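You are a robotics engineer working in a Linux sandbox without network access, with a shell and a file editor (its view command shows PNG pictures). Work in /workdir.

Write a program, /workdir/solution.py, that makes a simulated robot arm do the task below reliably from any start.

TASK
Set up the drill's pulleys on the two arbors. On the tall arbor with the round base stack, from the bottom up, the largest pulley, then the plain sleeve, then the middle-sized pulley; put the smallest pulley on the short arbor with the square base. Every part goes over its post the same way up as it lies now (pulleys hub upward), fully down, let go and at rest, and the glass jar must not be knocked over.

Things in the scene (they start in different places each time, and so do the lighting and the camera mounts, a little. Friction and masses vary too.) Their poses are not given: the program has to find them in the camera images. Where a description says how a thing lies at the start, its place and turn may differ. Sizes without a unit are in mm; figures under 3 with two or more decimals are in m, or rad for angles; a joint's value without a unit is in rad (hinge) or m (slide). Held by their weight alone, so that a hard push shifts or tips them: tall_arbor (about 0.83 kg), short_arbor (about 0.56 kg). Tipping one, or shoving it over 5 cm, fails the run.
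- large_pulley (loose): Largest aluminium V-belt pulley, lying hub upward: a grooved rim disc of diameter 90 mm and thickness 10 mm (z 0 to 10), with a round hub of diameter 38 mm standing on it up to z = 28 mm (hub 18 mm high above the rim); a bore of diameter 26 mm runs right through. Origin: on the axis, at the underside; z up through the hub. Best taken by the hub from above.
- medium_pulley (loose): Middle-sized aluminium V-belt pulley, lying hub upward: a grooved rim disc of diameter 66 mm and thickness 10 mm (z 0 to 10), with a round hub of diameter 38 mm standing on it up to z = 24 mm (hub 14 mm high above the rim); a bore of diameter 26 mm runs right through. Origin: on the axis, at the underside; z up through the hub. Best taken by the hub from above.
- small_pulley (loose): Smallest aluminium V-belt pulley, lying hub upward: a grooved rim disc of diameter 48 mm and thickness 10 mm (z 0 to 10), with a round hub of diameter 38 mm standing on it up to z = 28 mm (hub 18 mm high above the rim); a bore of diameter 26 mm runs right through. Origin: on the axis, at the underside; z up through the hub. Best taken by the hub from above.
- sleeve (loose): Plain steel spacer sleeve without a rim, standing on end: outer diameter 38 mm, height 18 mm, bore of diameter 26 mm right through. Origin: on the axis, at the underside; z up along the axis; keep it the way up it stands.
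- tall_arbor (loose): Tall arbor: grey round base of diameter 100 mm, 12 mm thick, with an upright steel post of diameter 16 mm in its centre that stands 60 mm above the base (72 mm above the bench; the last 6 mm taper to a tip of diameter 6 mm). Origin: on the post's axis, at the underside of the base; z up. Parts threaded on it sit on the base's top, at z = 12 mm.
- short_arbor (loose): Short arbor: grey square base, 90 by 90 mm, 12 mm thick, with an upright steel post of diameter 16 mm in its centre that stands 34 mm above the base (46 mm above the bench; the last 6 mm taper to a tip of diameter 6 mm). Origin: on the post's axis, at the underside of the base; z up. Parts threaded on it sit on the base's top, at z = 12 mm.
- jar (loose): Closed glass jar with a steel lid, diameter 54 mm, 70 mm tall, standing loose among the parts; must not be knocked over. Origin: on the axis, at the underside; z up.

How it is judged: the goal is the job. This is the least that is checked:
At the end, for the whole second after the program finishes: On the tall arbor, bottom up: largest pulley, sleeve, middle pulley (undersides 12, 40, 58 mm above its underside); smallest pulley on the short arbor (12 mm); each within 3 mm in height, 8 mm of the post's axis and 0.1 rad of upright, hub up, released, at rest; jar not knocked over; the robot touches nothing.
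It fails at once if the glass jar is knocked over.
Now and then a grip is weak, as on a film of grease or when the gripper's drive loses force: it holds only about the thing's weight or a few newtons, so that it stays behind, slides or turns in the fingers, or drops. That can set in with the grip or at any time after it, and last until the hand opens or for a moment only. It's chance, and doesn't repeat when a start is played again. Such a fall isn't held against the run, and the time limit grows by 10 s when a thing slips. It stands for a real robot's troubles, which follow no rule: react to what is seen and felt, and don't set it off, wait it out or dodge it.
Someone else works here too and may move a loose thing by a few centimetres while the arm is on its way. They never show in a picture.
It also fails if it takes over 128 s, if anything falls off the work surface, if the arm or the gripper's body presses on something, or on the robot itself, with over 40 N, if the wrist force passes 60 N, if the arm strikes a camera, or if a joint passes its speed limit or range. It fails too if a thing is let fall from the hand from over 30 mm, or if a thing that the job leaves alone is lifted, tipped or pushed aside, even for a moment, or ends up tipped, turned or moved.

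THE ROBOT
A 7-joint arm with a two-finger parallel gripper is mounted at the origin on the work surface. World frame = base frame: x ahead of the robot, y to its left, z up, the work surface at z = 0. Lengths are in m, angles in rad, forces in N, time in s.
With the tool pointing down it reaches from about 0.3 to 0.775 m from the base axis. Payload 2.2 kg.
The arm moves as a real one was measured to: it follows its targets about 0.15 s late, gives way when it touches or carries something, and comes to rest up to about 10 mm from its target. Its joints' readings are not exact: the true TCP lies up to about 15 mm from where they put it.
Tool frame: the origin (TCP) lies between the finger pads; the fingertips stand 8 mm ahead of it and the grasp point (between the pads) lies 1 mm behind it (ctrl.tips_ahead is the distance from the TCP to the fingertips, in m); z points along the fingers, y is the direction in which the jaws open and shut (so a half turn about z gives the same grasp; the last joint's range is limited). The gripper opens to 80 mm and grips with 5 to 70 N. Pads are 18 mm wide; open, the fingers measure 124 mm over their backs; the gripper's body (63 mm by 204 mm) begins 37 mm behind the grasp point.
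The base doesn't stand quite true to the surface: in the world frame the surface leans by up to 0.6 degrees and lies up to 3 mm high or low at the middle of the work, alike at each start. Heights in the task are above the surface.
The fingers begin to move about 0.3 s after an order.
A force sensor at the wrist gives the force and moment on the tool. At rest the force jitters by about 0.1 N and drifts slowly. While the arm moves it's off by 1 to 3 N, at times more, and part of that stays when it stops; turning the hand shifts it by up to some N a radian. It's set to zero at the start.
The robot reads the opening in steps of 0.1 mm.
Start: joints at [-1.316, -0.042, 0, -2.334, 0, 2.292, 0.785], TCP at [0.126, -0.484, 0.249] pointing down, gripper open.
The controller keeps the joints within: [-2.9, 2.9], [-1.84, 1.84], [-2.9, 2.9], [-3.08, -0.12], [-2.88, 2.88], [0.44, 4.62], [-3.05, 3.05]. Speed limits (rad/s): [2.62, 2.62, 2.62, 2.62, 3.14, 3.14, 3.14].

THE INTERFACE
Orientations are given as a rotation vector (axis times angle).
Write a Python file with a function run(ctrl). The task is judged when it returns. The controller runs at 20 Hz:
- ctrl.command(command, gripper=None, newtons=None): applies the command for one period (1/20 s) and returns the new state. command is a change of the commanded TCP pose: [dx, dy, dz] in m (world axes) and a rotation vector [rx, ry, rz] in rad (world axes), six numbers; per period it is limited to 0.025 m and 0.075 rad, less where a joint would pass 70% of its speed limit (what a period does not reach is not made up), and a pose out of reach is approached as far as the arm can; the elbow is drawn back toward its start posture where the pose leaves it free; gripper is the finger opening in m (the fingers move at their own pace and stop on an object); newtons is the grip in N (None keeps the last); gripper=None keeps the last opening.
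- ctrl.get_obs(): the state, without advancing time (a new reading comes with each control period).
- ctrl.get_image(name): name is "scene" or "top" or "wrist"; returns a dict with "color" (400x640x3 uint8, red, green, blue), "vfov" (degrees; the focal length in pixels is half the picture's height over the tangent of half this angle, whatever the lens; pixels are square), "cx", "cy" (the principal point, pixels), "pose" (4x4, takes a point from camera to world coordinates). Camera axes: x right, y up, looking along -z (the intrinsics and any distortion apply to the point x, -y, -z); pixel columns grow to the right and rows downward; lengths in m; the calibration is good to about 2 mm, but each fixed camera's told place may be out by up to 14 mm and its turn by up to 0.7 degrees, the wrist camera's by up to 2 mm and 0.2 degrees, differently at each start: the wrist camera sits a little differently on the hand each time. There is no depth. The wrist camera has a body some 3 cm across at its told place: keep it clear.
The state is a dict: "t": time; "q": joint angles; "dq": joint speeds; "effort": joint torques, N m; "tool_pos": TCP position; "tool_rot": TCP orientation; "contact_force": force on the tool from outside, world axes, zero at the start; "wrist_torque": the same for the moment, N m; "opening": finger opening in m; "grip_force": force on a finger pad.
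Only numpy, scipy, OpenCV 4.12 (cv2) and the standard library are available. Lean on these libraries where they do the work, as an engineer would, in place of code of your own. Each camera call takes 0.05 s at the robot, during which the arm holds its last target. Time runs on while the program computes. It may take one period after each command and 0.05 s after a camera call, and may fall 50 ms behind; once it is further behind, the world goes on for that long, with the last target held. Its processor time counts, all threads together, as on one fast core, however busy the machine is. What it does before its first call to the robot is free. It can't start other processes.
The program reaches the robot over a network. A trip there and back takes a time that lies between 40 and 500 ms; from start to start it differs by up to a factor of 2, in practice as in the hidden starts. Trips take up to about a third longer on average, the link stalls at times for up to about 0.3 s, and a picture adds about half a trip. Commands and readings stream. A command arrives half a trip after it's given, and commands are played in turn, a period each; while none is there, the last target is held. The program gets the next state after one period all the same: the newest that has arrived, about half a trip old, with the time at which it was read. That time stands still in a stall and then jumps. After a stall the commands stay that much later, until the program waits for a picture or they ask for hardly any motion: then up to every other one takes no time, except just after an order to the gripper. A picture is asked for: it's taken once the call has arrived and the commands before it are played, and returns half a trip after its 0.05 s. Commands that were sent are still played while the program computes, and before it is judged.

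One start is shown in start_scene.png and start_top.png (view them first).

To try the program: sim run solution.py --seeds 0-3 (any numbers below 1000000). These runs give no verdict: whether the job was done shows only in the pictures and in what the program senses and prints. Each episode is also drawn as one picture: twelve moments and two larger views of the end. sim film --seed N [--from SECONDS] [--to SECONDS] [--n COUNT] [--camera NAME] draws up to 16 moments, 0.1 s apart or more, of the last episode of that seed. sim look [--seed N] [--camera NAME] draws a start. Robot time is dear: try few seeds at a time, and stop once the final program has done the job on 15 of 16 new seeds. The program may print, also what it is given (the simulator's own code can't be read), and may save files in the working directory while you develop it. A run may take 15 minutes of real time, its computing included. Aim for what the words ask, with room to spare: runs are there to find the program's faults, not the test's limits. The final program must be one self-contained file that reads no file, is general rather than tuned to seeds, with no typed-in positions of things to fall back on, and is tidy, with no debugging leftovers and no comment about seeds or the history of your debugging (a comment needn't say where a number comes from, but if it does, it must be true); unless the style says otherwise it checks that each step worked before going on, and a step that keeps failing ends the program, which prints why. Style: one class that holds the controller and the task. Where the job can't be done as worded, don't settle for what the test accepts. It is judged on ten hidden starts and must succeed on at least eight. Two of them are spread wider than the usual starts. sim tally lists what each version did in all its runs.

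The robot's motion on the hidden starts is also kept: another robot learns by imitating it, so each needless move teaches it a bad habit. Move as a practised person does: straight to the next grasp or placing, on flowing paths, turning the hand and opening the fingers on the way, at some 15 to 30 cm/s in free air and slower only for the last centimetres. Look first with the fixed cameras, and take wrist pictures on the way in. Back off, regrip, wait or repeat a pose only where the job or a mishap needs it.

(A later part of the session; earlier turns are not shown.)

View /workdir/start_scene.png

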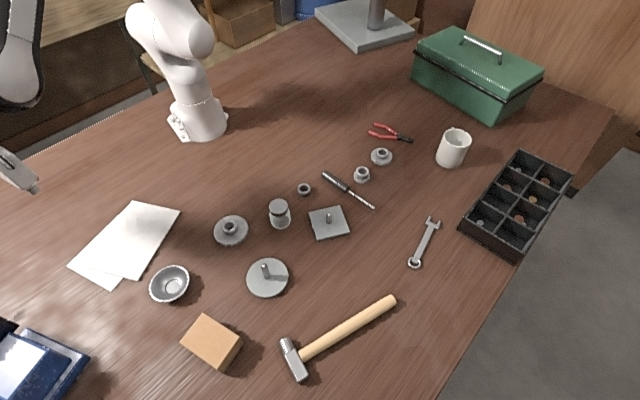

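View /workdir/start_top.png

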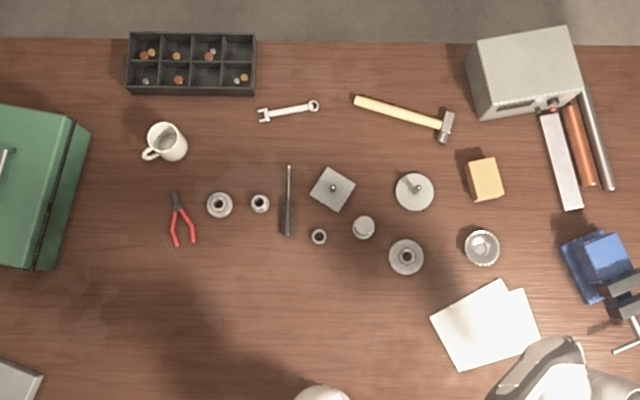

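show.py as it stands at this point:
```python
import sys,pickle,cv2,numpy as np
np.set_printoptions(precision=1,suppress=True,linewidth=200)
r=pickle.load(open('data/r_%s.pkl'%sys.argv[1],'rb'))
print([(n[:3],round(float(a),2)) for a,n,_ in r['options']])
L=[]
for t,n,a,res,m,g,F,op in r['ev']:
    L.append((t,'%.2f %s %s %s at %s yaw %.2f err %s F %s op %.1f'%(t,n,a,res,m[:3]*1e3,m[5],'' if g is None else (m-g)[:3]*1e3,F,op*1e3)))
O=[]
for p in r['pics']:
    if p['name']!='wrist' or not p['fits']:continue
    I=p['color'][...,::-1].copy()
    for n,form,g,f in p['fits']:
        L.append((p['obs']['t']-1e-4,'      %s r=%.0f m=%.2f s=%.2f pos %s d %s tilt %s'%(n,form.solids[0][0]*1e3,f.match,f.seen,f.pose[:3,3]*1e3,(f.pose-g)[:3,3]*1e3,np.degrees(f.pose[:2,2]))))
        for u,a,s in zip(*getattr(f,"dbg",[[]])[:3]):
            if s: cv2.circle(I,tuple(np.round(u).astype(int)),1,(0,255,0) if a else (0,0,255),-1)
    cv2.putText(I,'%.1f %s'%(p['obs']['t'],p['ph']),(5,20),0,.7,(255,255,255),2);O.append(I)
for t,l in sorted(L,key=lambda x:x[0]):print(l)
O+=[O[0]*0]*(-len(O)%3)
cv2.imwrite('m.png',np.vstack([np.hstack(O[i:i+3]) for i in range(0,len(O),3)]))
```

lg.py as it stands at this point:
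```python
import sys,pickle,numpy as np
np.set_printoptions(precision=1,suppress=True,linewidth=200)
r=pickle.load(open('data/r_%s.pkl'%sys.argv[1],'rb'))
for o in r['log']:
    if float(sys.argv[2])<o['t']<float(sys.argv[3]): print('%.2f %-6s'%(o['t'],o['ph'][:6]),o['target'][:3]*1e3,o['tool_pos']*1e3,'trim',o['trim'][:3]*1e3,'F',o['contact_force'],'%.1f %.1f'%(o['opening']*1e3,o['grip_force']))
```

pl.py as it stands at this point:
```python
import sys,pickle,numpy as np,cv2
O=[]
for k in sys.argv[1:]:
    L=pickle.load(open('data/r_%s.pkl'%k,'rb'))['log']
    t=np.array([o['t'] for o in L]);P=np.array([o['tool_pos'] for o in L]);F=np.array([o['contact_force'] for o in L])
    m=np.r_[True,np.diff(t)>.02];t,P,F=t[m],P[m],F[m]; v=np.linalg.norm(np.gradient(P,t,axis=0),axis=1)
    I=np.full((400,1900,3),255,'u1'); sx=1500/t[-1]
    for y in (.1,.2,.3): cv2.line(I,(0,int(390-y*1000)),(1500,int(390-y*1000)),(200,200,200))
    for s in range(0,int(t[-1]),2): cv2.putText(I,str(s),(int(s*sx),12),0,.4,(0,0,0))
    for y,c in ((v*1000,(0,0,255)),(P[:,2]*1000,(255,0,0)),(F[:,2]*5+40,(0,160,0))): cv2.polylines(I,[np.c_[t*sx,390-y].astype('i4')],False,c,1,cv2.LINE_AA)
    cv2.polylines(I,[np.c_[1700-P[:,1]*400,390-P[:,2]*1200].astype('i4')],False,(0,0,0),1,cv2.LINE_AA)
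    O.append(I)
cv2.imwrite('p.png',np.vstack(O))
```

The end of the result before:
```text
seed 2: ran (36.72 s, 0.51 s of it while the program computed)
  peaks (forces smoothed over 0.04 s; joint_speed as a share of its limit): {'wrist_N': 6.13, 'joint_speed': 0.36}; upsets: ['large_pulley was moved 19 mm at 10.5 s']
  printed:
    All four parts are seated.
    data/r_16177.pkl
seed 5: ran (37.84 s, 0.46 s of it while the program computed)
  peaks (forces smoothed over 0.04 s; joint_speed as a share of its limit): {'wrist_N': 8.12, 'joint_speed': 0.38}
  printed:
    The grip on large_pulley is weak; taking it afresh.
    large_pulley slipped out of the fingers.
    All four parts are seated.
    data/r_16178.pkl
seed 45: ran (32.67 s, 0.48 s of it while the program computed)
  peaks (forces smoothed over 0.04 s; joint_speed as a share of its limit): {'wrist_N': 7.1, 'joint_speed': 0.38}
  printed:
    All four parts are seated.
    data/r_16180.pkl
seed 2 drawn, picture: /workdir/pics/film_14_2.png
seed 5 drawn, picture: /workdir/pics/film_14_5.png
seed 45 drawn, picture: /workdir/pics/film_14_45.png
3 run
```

```bash
cd /workdir; python3 show.py 16177|grep -v "  locate"; python3 show.py 16178|grep -v "m=0.0"| head -32;  python3 lg.py 16178 4.9 8.5; python3 pl.py 16177 16178 16180
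```

View /workdir/p.png

```text
[('lar', 1.11), ('lar', 0.57), ('med', 1.23), ('sma', 1.03), ('sma', 0.4), ('sle', 1.08), ('tal', 1.31), ('tal', 0.35), ('sho', 1.17), ('jar', 0.25), ('jar', 1.07)]
3.11 fly [] True at [ 545.7 -304.   134.1] yaw -1.59 err [-17.4   2.7  30.7] F [1.2 1.  0.1] op 58.0
3.29 sight_part ['small_pulley', 'short_arbor'] True at [ 561.7 -301.4  109.1] yaw -1.60 err  F [ 1.1 -0.6 -1.3] op 58.0
4.39 lower [] True at [ 548.8 -314.2   29.5] yaw -1.62 err [-0.9  1.1  3.4] F [-0.6 -0.3 -0.3] op 58.0
5.09 close_fingers [] True at [ 549.8 -316.5   26.7] yaw -1.62 err  F [0.1 0.  0.2] op 37.6
7.39 fly [] True at [680.7  58.2 121. ] yaw -1.18 err [-10.4  -7.7  17.9] F [-0.7  1.1 -1. ] op 37.6
      fit_rims r=24 m=0.37 s=1.00 pos [683.9  71.1  93.3] d [-2.2  1.3  2.6] tilt [-0.1 -4.8]
7.58 sight_arbor ['short_arbor'] True at [689.4  70.2 104.8] yaw -1.17 err  F [ 0.8  0.1 -0.6] op 37.6
8.79 lower [] True at [692.6  65.4  42.7] yaw -1.16 err [ 1.5 -0.6 -0. ] F [-0.5 -0.2  2.6] op 37.6
9.29 open_fingers [] None at [693.9  65.   42.4] yaw -1.16 err  F [ 0.2 -0.2 -0.1] op 44.5
      fit_rims r=24 m=0.40 s=1.00 pos [690.7  68.1  17.4] d [-1.1  1.5 -1.7] tilt [0. 0.]
9.48 sight_on_post ['small_pulley', 'short_arbor'] True at [693.7  64.7  42.1] yaw -1.16 err  F [-0.1  0.  -0. ] op 57.4
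11.08 fly [] True at [506.4 181.7 120.7] yaw -0.90 err [17.8 -2.9 10.3] F [-1.5  0.3  1.3] op 58.0
11.28 sight_part ['large_pulley', 'tall_arbor'] True at [492.  187.4 110.8] yaw -0.88 err  F [-0.8  1.   0.1] op 58.0
12.47 lower [] True at [508.5 179.1  37.2] yaw -0.87 err [1.4 1.2 4.6] F [-0.2 -0.8 -0.1] op 58.0
13.18 close_fingers [] True at [508.4 178.   32.3] yaw -0.86 err  F [-0.5 -0.3  0.6] op 37.5
14.43 fly [] True at [604.2 239.5 155.1] yaw -0.85 err [-10.5  -8.   20.7] F [ 1.7 -0.2 -1.7] op 37.5
      fit_rims r=45 m=0.46 s=1.00 pos [610.5 245.2 114.7] d [-2.2  0.5 -1.6] tilt [-2.2  0.1]
14.62 sight_arbor ['tall_arbor'] True at [615.7 245.3 129.4] yaw -0.85 err  F [ 0.   0.8 -4.1] op 37.5
15.91 lower [] True at [619.9 245.   46.7] yaw -0.86 err [ 1.1  0.6 -0.9] F [-3.8 -1.   9.9] op 37.5
16.42 open_fingers [] None at [621.4 245.6  46.6] yaw -0.87 err  F [ 0.  -0.   0.4] op 44.4
      fit_rims r=45 m=0.39 s=1.00 pos [618.1 246.8  19.7] d [ 1.2  0.5 -0.6] tilt [0. 0.]
16.61 sight_on_post ['large_pulley', 'tall_arbor'] True at [621.6 245.6  46.3] yaw -0.87 err  F [-0.   0.2  0. ] op 57.4
19.36 fly [] True at [ 497.6 -211.7  118.9] yaw 0.18 err [ 7.9 37.  18.5] F [-0.5 -0.  -1.2] op 58.0
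19.69 sight_part ['sleeve', 'tall_arbor'] True at [ 486.7 -251.8  107.4] yaw 0.31 err  F [-0.8 -1.2 -0.7] op 58.0
20.64 fly [] True at [ 491.2 -251.3   96.2] yaw -0.13 err [ 2.  -1.4 18.2] F [-0.1  1.4  0.5] op 58.0
20.83 sight_part ['sleeve'] True at [ 489.9 -250.5   83.7] yaw -0.22 err  F [-0.7  0.4  0. ] op 58.0
21.73 lower [] True at [ 489.2 -248.4   21.5] yaw -0.26 err [1.  0.1 4. ] F [-0.1  0.   0.6] op 58.0
22.43 close_fingers [] True at [ 489.9 -248.8   17.9] yaw -0.27 err  F [-0.2  0.2  1.8] op 37.5
25.13 fly [] True at [605.5 229.6 146.2] yaw -0.25 err [-12.1 -15.5  20.1] F [ 0.1  1.9 -0.9] op 37.5
      fit_rims r=19 m=0.66 s=1.00 pos [609.8 244.5 120.5] d [-0.9 -1.  -1.2] tilt [-1.3 -2.1]
25.35 sight_arbor ['tall_arbor'] True at [615.6 248.2 127.8] yaw -0.26 err  F [-1.2 -0.1 -2.2] op 37.5
26.45 lower [] True at [620.1 244.9  63.4] yaw -0.26 err [ 1.2  0.2 -0.7] F [-1.5 -0.8  4.4] op 37.5
26.95 open_fingers [] None at [621.4 245.1  63.1] yaw -0.26 err  F [-0.4 -0.3 -0. ] op 44.4
      fit_rims r=19 m=0.57 s=1.00 pos [618.1 244.7  46.6] d [ 0.7  0.4 -0.4] tilt [0. 0.]
27.14 sight_on_post ['sleeve', 'tall_arbor'] True at [621.8 244.4  62.8] yaw -0.26 err  F [-0.2  0.  -0.1] op 57.4
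28.94 fly [] True at [522.7  23.7 119.1] yaw -0.71 err [16.4 16.8 12.2] F [-0.2 -0.5  0.3] op 58.0
29.18 sight_part ['medium_pulley', 'tall_arbor'] True at [510.8   3.  108.7] yaw -0.76 err  F [-0.7 -0.8  0.5] op 58.0
30.19 lower [] True at [508.2   7.8  32.3] yaw -0.79 err [ 0.6 -0.4  4.6] F [-0.4  0.  -0.4] op 58.0
30.89 close_fingers [] True at [509.4   8.6  27.7] yaw -0.79 err  F [-0.2 -0.1  0.6] op 37.5
32.59 fly [] True at [604.1 231.5 148.8] yaw -0.78 err [-12.9 -12.   17.6] F [-0.2  0.3 -1. ] op 37.4
      fit_rims r=33 m=0.48 s=1.00 pos [611.7 245.6 112. ] d [-2.5  0.8 -2.9] tilt [-2.2 -0.4]
32.85 sight_arbor ['tall_arbor'] True at [617.1 244.5 131. ] yaw -0.78 err  F [-0.5  0.8 -1.7] op 37.4
33.90 lower [] True at [619.6 244.2  89.5] yaw -0.79 err [ 0.2  0.1 -3.7] F [-1.  -0.5  2.1] op 37.4
34.40 open_fingers [] None at [620.7 244.4  89. ] yaw -0.79 err  F [-0.1  0.1  0.1] op 44.4
      fit_rims r=33 m=0.46 s=1.00 pos [616.8 245.5  66.4] d [ 0.7 -0.1 -2. ] tilt [0. 0.]
34.62 sight_on_post ['medium_pulley', 'tall_arbor'] True at [620.8 244.3  88.9] yaw -0.79 err  F [-0.   0.1  0. ] op 57.7
[('lar', 1.24), ('lar', 0.64), ('med', 1.08), ('sma', 1.06), ('sma', 0.38), ('sle', 1.02), ('tal', 1.45), ('tal', 0.48), ('sho', 1.35), ('jar', 0.25), ('jar', 1.15)]
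3.25 fly [] True at [435.3 -76.2 136. ] yaw -1.30 err [-11.6  -7.5  29. ] F [0.5 1.  2.3] op 58.0
      locate r=45 m=0.85 s=1.00 pos [453.1 -76.8   3.2] d [ 6.2 -8.1  2.1] tilt [-1.1  0.8]
      locate r=50 m=0.55 s=0.15 pos [ 524.2 -184.     1.7] d [ 8.5 -3.  -0.1] tilt [0. 0.]
3.40 sight_part ['large_pulley', 'tall_arbor'] True at [444.7 -66.8 118.2] yaw -1.30 err  F [ 0.1  0.5 -0.2] op 58.0
4.46 lower [] True at [455.  -76.7  33.8] yaw -1.32 err [1.9 0.1 4.6] F [0.4 0.9 0.2] op 58.0
5.26 close_fingers [] True at [455.8 -77.9  28.4] yaw -1.32 err  F [-0.3 -0.4  3. ] op 37.4
5.61 fly [] False at [455.2 -77.4  27.8] yaw -1.33 err [ -61.   105.5 -101.2] F [ 1.7 -0.2  0.4] op 37.8
5.91 lower [] False at [452.  -77.8  39.2] yaw -1.33 err [-3.8  0.1 10.8] F [-1.  -0.2  1.3] op 31.9
6.86 open_fingers [] None at [458.7 -78.8  38.9] yaw -1.32 err  F [-1.7 -0.4  6.9] op 46.0
7.96 fly [] True at [452.3 -77.9 110.9] yaw -1.33 err [-3.  -1.6  1.7] F [-0.2 -0.   0.4] op 58.0
      locate r=45 m=0.86 s=1.00 pos [475.  -70.1   3.4] d [19.7  6.1  0.3] tilt [-0.9  0.5]
      locate r=50 m=0.86 s=0.25 pos [ 523.5 -182.9    0.8] d [ 7.7 -2.  -1. ] tilt [0. 0.]
8.19 sight_part ['large_pulley', 'tall_arbor'] True at [450.1 -77.5 109.5] yaw -1.33 err  F [ 0.1 -0.  -0.2] op 58.0
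9.29 lower [] True at [477.9 -70.5  32.9] yaw -1.31 err [ 2.9 -0.3  3.5] F [-0.  -0.4 -0.1] op 58.0
9.99 close_fingers [] True at [477.4 -70.6  29.7] yaw -1.32 err  F [-0.4 -0.1  1.7] op 37.4
11.24 fly [] True at [ 511.8 -181.8  149.5] yaw -1.33 err [-4.2  0.2 19.3] F [ 0.9 -0.6 -1.5] op 37.4
      fit_rims r=45 m=0.50 s=1.00 pos [ 511.8 -182.   113.4] d [-1.9  1.1 -1.7] tilt [-0.6  1.3]
      locate r=50 m=1.00 s=0.47 pos [ 519.4 -186.3    4. ] d [ 3.7 -5.3  2.2] tilt [0. 0.]
11.41 sight_arbor ['tall_arbor'] True at [ 514.4 -183.8  131.6] yaw -1.33 err  F [ 0.1 -0.  -2.1] op 37.4
13.05 lower [] True at [ 523.3 -189.    41.9] yaw -1.32 err [ 1.6 -0.6 -2.2] F [-2.   0.5  6.5] op 37.4
13.56 open_fingers [] None at [ 523.8 -189.1   41.8] yaw -1.32 err  F [ 0.1 -0.2  0.2] op 45.8
      fit_rims r=45 m=0.52 s=1.00 pos [ 520.9 -187.    14.2] d [-0.1 -0.  -1.9] tilt [0. 0.]
13.72 sight_on_post ['large_pulley', 'tall_arbor'] True at [ 523.8 -189.1   41.7] yaw -1.32 err  F [ 0.2 -0.3 -0.2] op 57.2
16.57 fly [] True at [623.4 -80.3 119.5] yaw 0.89 err [-6.2 -3.5 21.7] F [ 1.   0.  -1.4] op 58.0
      locate r=19 m=0.94 s=1.00 pos [633.7 -74.6   3.1] d [4.1 2.2 0.8] tilt [-2.5  1.5]
      locate r=27 m=0.64 s=0.46 pos [677.  -10.1  -0.9] d [ 6.7  3.3 -2.9] tilt [0. 0.]
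      locate r=50 m=0.88 s=0.30 pos [ 524.5 -184.8    4.1] d [5.2 1.5 0. ] tilt [0. 0.]
16.82 sight_part ['sleeve', 'tall_arbor'] True at [629.9 -76.5 102.4] yaw 1.03 err  F [-0.7 -0.8  0.4] op 58.0
17.82 lower [] True at [636.  -75.8  22.2] yaw 1.08 err [ 2.3 -1.2  3.6] F [-0.3 -0.8 -0.6] op 58.0
18.52 close_fingers [] True at [636.2 -75.5  18.2] yaw 1.09 err  F [-0.6 -1.2  3. ] op 37.9
19.87 fly [] True at [ 532.8 -184.3  130.9] yaw 0.94 err [13.3  1.7  9.7] F [-0.9 -0.8  0.6] op 37.9
4.91 close_ [453.1 -76.8  29.2] [455.6 -77.8  28.7] trim [-1.3  0.9 -0.9] F [-0.   0.1 -0.4] 58.0 0.0
4.96 close_ [453.1 -76.8  29.2] [455.6 -78.   28.6] trim [-1.5  1.  -0.8] F [-0.1  0.  -0.2] 55.8 0.0
5.01 close_ [453.1 -76.8  29.2] [455.6 -78.   28.6] trim [-1.8  1.1 -0.8] F [-0.  -0.1 -0. ] 51.8 0.0
5.06 close_ [453.1 -76.8  29.2] [455.6 -78.1  28.5] trim [-1.8  1.1 -0.8] F [0.1 0.2 0.1] 47.2 0.0
5.11 close_ [453.1 -76.8  29.2] [455.6 -78.1  28.5] trim [-1.8  1.1 -0.8] F [0.2 0.2 0.1] 42.3 0.0
5.15 close_ [453.1 -76.8  29.2] [455.6 -78.1  28.4] trim [-1.8  1.1 -0.8] F [0.  0.3 0.2] 38.2 4.6
5.21 close_ [453.1 -76.8  29.2] [455.7 -78.   28.4] trim [-1.8  1.1 -0.8] F [-0.4 -0.4  2.5] 37.4 39.9
5.26 close_ [453.1 -76.8  29.2] [455.8 -77.9  28.4] trim [-1.8  1.1 -0.8] F [-0.3 -0.4  3. ] 37.4 39.9
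5.31 fly    [453.1 -76.8  29.2] [455.8 -77.9  28.4] trim [-1.7  1.1 -0.7] F [-0.4 -0.6  3.6] 37.4 39.9
5.36 fly    [453.1 -76.8  29.5] [455.9 -77.9  28.3] trim [-1.7  1.1 -0.7] F [-0.9 -0.   4.7] 37.4 39.9
5.41 fly    [453.1 -76.8  31.1] [456.  -77.8  28.3] trim [-1.6  1.  -0.7] F [-1.  -0.2  6.1] 37.4 39.9
5.46 fly    [453.1 -76.8  34.3] [456.1 -77.8  28.3] trim [-1.4  0.9 -0.6] F [ 0.1  0.1 -0.5] 37.6 17.8
5.51 fly    [453.1 -76.8  39.5] [456.  -77.8  28.2] trim [-1.3  0.9 -0.6] F [-0.1 -0.6  1.3] 37.8 11.0
5.56 fly    [453.1 -76.8  43. ] [455.9 -77.7  28.1] trim [-1.3  0.8 -0.5] F [ 1.3 -0.8  1.1] 37.8 10.4
5.61 fly    [453.1 -76.8  45. ] [455.2 -77.4  27.8] trim [-1.3  0.8 -0.5] F [ 1.7 -0.2  0.4] 37.8 10.3
5.66 lower  [453.1 -76.8  45.8] [453.6 -77.1  27.7] trim [-1.3  0.8 -0.5] F [ 0.3 -0.3 -1.6] 37.8 10.3
5.71 lower  [454.  -77.2  44.5] [451.8 -77.   28.3] trim [-1.4  0.9 -0.4] F [-0.   0.1 -1.1] 37.8 10.3
5.76 lower  [454.6 -77.5  41. ] [450.6 -77.2  30.2] trim [-1.1  0.9  1.3] F [-0.3  0.3 -1.5] 37.8 10.3
5.81 lower  [455.  -77.6  38.1] [450.2 -77.5  33.1] trim [-0.6  0.9  2. ] F [-0.1 -0.4 -0.1] 37.7 10.3
5.86 lower  [455.3 -77.7  35.6] [450.4 -77.7  36.4] trim [-0.1  1.   2.1] F [-0.9 -0.7  0.3] 37.4 10.3
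5.91 lower  [455.5 -77.8  33.5] [452.  -77.8  39.2] trim [0.3 1.  2.2] F [-1.  -0.2  1.3] 31.9 0.0
5.96 open_f [455.6 -77.8  31.8] [454.1 -77.6  40.7] trim [0.6 1.1 2.1] F [ 0.2 -0.1  0.8] 21.8 0.0
6.01 open_f [455.6 -77.8  31.8] [455.6 -77.5  41. ] trim [0.6 1.1 2.1] F [ 0.6 -0.4  0.2] 11.8 0.0
6.06 open_f [455.6 -77.8  31.8] [456.3 -77.5  40.8] trim [0.6 1.1 2.1] F [ 0.5 -0.1  0.3] 4.2 0.0
6.11 open_f [455.6 -77.8  31.8] [456.4 -77.4  39.9] trim [0.6 1.1 2.1] F [ 0.2  0.1 -0.2] 1.4 0.0
6.16 open_f [455.6 -77.8  31.8] [456.4 -77.4  38.6] trim [0.6 1.1 2.1] F [-4.2  1.1 17. ] 0.5 9.6
6.21 open_f [455.6 -77.8  31.8] [457.3 -77.5  38.8] trim [0.6 1.1 2.1] F [-0.4 -0.2  2.1] 0.4 1.0
6.26 open_f [455.6 -77.8  31.8] [457.7 -77.5  38.7] trim [0.6 1.1 2.1] F [-1.6  0.4  6. ] 0.4 3.2
6.31 open_f [455.6 -77.8  31.8] [457.8 -77.6  38.7] trim [0.6 1.1 2.1] F [-1.4  0.4  4.9] 0.4 2.7
6.36 open_f [455.6 -77.8  31.8] [457.9 -77.6  38.7] trim [0.6 1.1 2.1] F [-1.6  0.5  5.8] 0.4 3.0
6.41 open_f [455.6 -77.8  31.8] [457.9 -77.7  38.7] trim [0.6 1.1 2.1] F [-1.7 -0.1  6.6] 2.6 3.4
6.46 open_f [455.6 -77.8  31.8] [458.  -78.   38.7] trim [0.6 1.1 2.1] F [-1.5 -0.1  6.1] 6.6 3.2
6.51 open_f [455.6 -77.8  31.8] [458.1 -78.4  38.8] trim [0.6 1.1 2.1] F [-1.3 -0.5  6. ] 11.2 3.2
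6.56 open_f [455.6 -77.8  31.8] [458.1 -78.6  38.8] trim [0.6 1.1 2.1] F [-1.7 -0.8  6.6] 16.2 3.4
6.61 open_f [455.6 -77.8  31.8] [458.2 -78.7  38.8] trim [0.6 1.1 2.1] F [-1.7 -0.4  6.4] 21.1 3.4
6.66 open_f [455.6 -77.8  31.8] [458.3 -78.8  38.9] trim [0.6 1.1 2.1] F [-1.3 -0.5  6.8] 26.1 3.5
6.71 open_f [455.6 -77.8  31.8] [458.4 -78.8  38.9] trim [0.6 1.1 2.1] F [-1.7 -0.6  7. ] 31.1 3.5
6.76 open_f [455.6 -77.8  31.8] [458.5 -78.9  38.9] trim [0.6 1.1 2.1] F [-1.8 -0.9  6.7] 36.0 3.5
6.81 open_f [455.6 -77.8  31.8] [458.6 -78.8  38.9] trim [0.6 1.1 2.1] F [-1.8 -0.5  7. ] 41.1 3.6
6.86 open_f [455.6 -77.8  31.8] [458.7 -78.8  38.9] trim [0.6 1.1 2.1] F [-1.7 -0.4  6.9] 46.0 3.6
6.91 fly    [455.6 -77.8  31.8] [458.8 -78.8  39. ] trim [0.5 1.1 2.1] F [-1.6 -0.6  6.9] 51.1 3.6
6.96 fly    [455.6 -77.8  32.1] [458.9 -78.8  39. ] trim [0.5 1.  2.1] F [-1.5 -0.5  6.7] 55.4 3.4
7.01 fly    [455.5 -77.8  33.5] [459.  -78.8  39. ] trim [0.5 1.  2. ] F [-1.7 -0.5  6.9] 57.1 3.5
7.06 fly    [455.5 -77.7  36.5] [459.  -78.8  39. ] trim [0.5 0.9 1.8] F [-1.8 -0.5  7. ] 57.7 3.6
7.11 fly    [455.5 -77.6  41. ] [459.  -78.8  39. ] trim [0.4 0.8 1.6] F [-2.  -0.5  7.4] 57.9 3.8
7.16 fly    [455.5 -77.4  47.1] [459.  -78.8  38.9] trim [0.4 0.7 1.4] F [-2.  -0.8  7.9] 57.9 4.0
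7.21 fly    [455.4 -77.2  54.5] [458.9 -78.8  38.9] trim [0.3 0.6 1.2] F [ 0.2 -0.4  7.2] 58.0 3.7
7.26 fly    [455.4 -77.   62.9] [458.6 -78.8  39.1] trim [0.2 0.5 1. ] F [ 1.7 -0.8  3.2] 58.0 1.6
7.31 fly    [455.4 -76.8  71.7] [457.6 -78.6  39.3] trim [0.2 0.4 0.8] F [ 0.5 -0.2  0.3] 58.0 0.4
7.36 fly    [455.3 -76.6  80.4] [456.  -78.6  40. ] trim [0.2 0.3 0.7] F [-0.2  0.3 -0.7] 58.0 0.0
7.41 fly    [455.3 -76.5  88.6] [455.  -78.7  42.3] trim [0.2 0.3 0.6] F [-0.5 -1.1 -0.9] 58.0 0.0
7.46 fly    [455.3 -76.4  95.7] [455.3 -78.9  47. ] trim [0.1 0.3 0.5] F [ 0.3 -1.3 -1.3] 58.0 0.0
7.51 fly    [455.3 -76.3 101.5] [456.4 -79.1  53.8] trim [0.1 0.2 0.5] F [ 0.6 -0.  -1. ] 58.0 0.0
7.56 fly    [455.3 -76.3 105.6] [457.8 -79.1  62.5] trim [0.1 0.2 0.5] F [-0.3  0.1  0.1] 58.0 0.0
7.61 fly    [455.3 -76.3 108.2] [458.9 -79.   72.3] trim [0.1 0.2 0.5] F [ 0.8 -1.6 -0.6] 58.0 0.0
7.66 fly    [455.3 -76.3 109.3] [459.4 -78.8  82.2] trim [0.1 0.2 0.5] F [0.  0.4 0. ] 58.0 0.0
7.71 fly    [455.3 -76.3 109.4] [459.1 -78.6  91.5] trim [0.1 0.2 0.5] F [ 1.  -0.8  0.6] 58.0 0.0
7.76 fly    [455.3 -76.3 109.4] [458.1 -78.4  99.3] trim [0.1 0.2 0.5] F [0.8 0.7 0.6] 58.0 0.0
7.81 fly    [455.3 -76.3 109.3] [456.7 -78.3 105.2] trim [0.1 0.2 0.5] F [0.2 0.  1.3] 58.0 0.0
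7.86 fly    [455.3 -76.3 109.3] [455.  -78.2 109. ] trim [0.1 0.2 0.5] F [ 0.2 -0.4  0.9] 58.0 0.0
7.91 fly    [455.3 -76.3 109.3] [453.5 -78.1 110.7] trim [0.1 0.2 0.5] F [ 0.7 -0.6  0.8] 58.0 0.0
7.96 fly    [455.3 -76.3 109.2] [452.3 -77.9 110.9] trim [0.1 0.2 0.5] F [-0.2 -0.   0.4] 58.0 0.0
8.24 lower  [455.3 -76.3 109.1] [450.1 -77.5 109.5] trim [0.1 0.2 0.5] F [ 0.2  0.  -0. ] 58.0 0.0
8.29 lower  [457.  -74.5 107.7] [450.1 -77.5 109.5] trim [1.1 0.5 0.4] F [ 0.3  0.1 -0. ] 58.0 0.0
8.34 lower  [460.5 -73.  104.2] [450.1 -77.5 109.5] trim [1.6 0.6 0.4] F [ 0.1  0.1 -0.1] 58.0 0.0
8.39 lower  [465.6 -72.   98.6] [450.3 -77.3 109.6] trim [1.9 0.8 0.4] F [-0.5 -0.3 -0.5] 58.0 0.0
8.44 lower  [468.9 -71.3  90.9] [451.9 -76.8 109.9] trim [2.1 1.  0.4] F [-1.  -0.2 -0. ] 58.0 0.0
8.49 lower  [471.1 -70.9  82.4] [455.8 -75.7 109.7] trim [2.3 1.3 0.4] F [-0.4 -0.   0.7] 58.0 0.0
```

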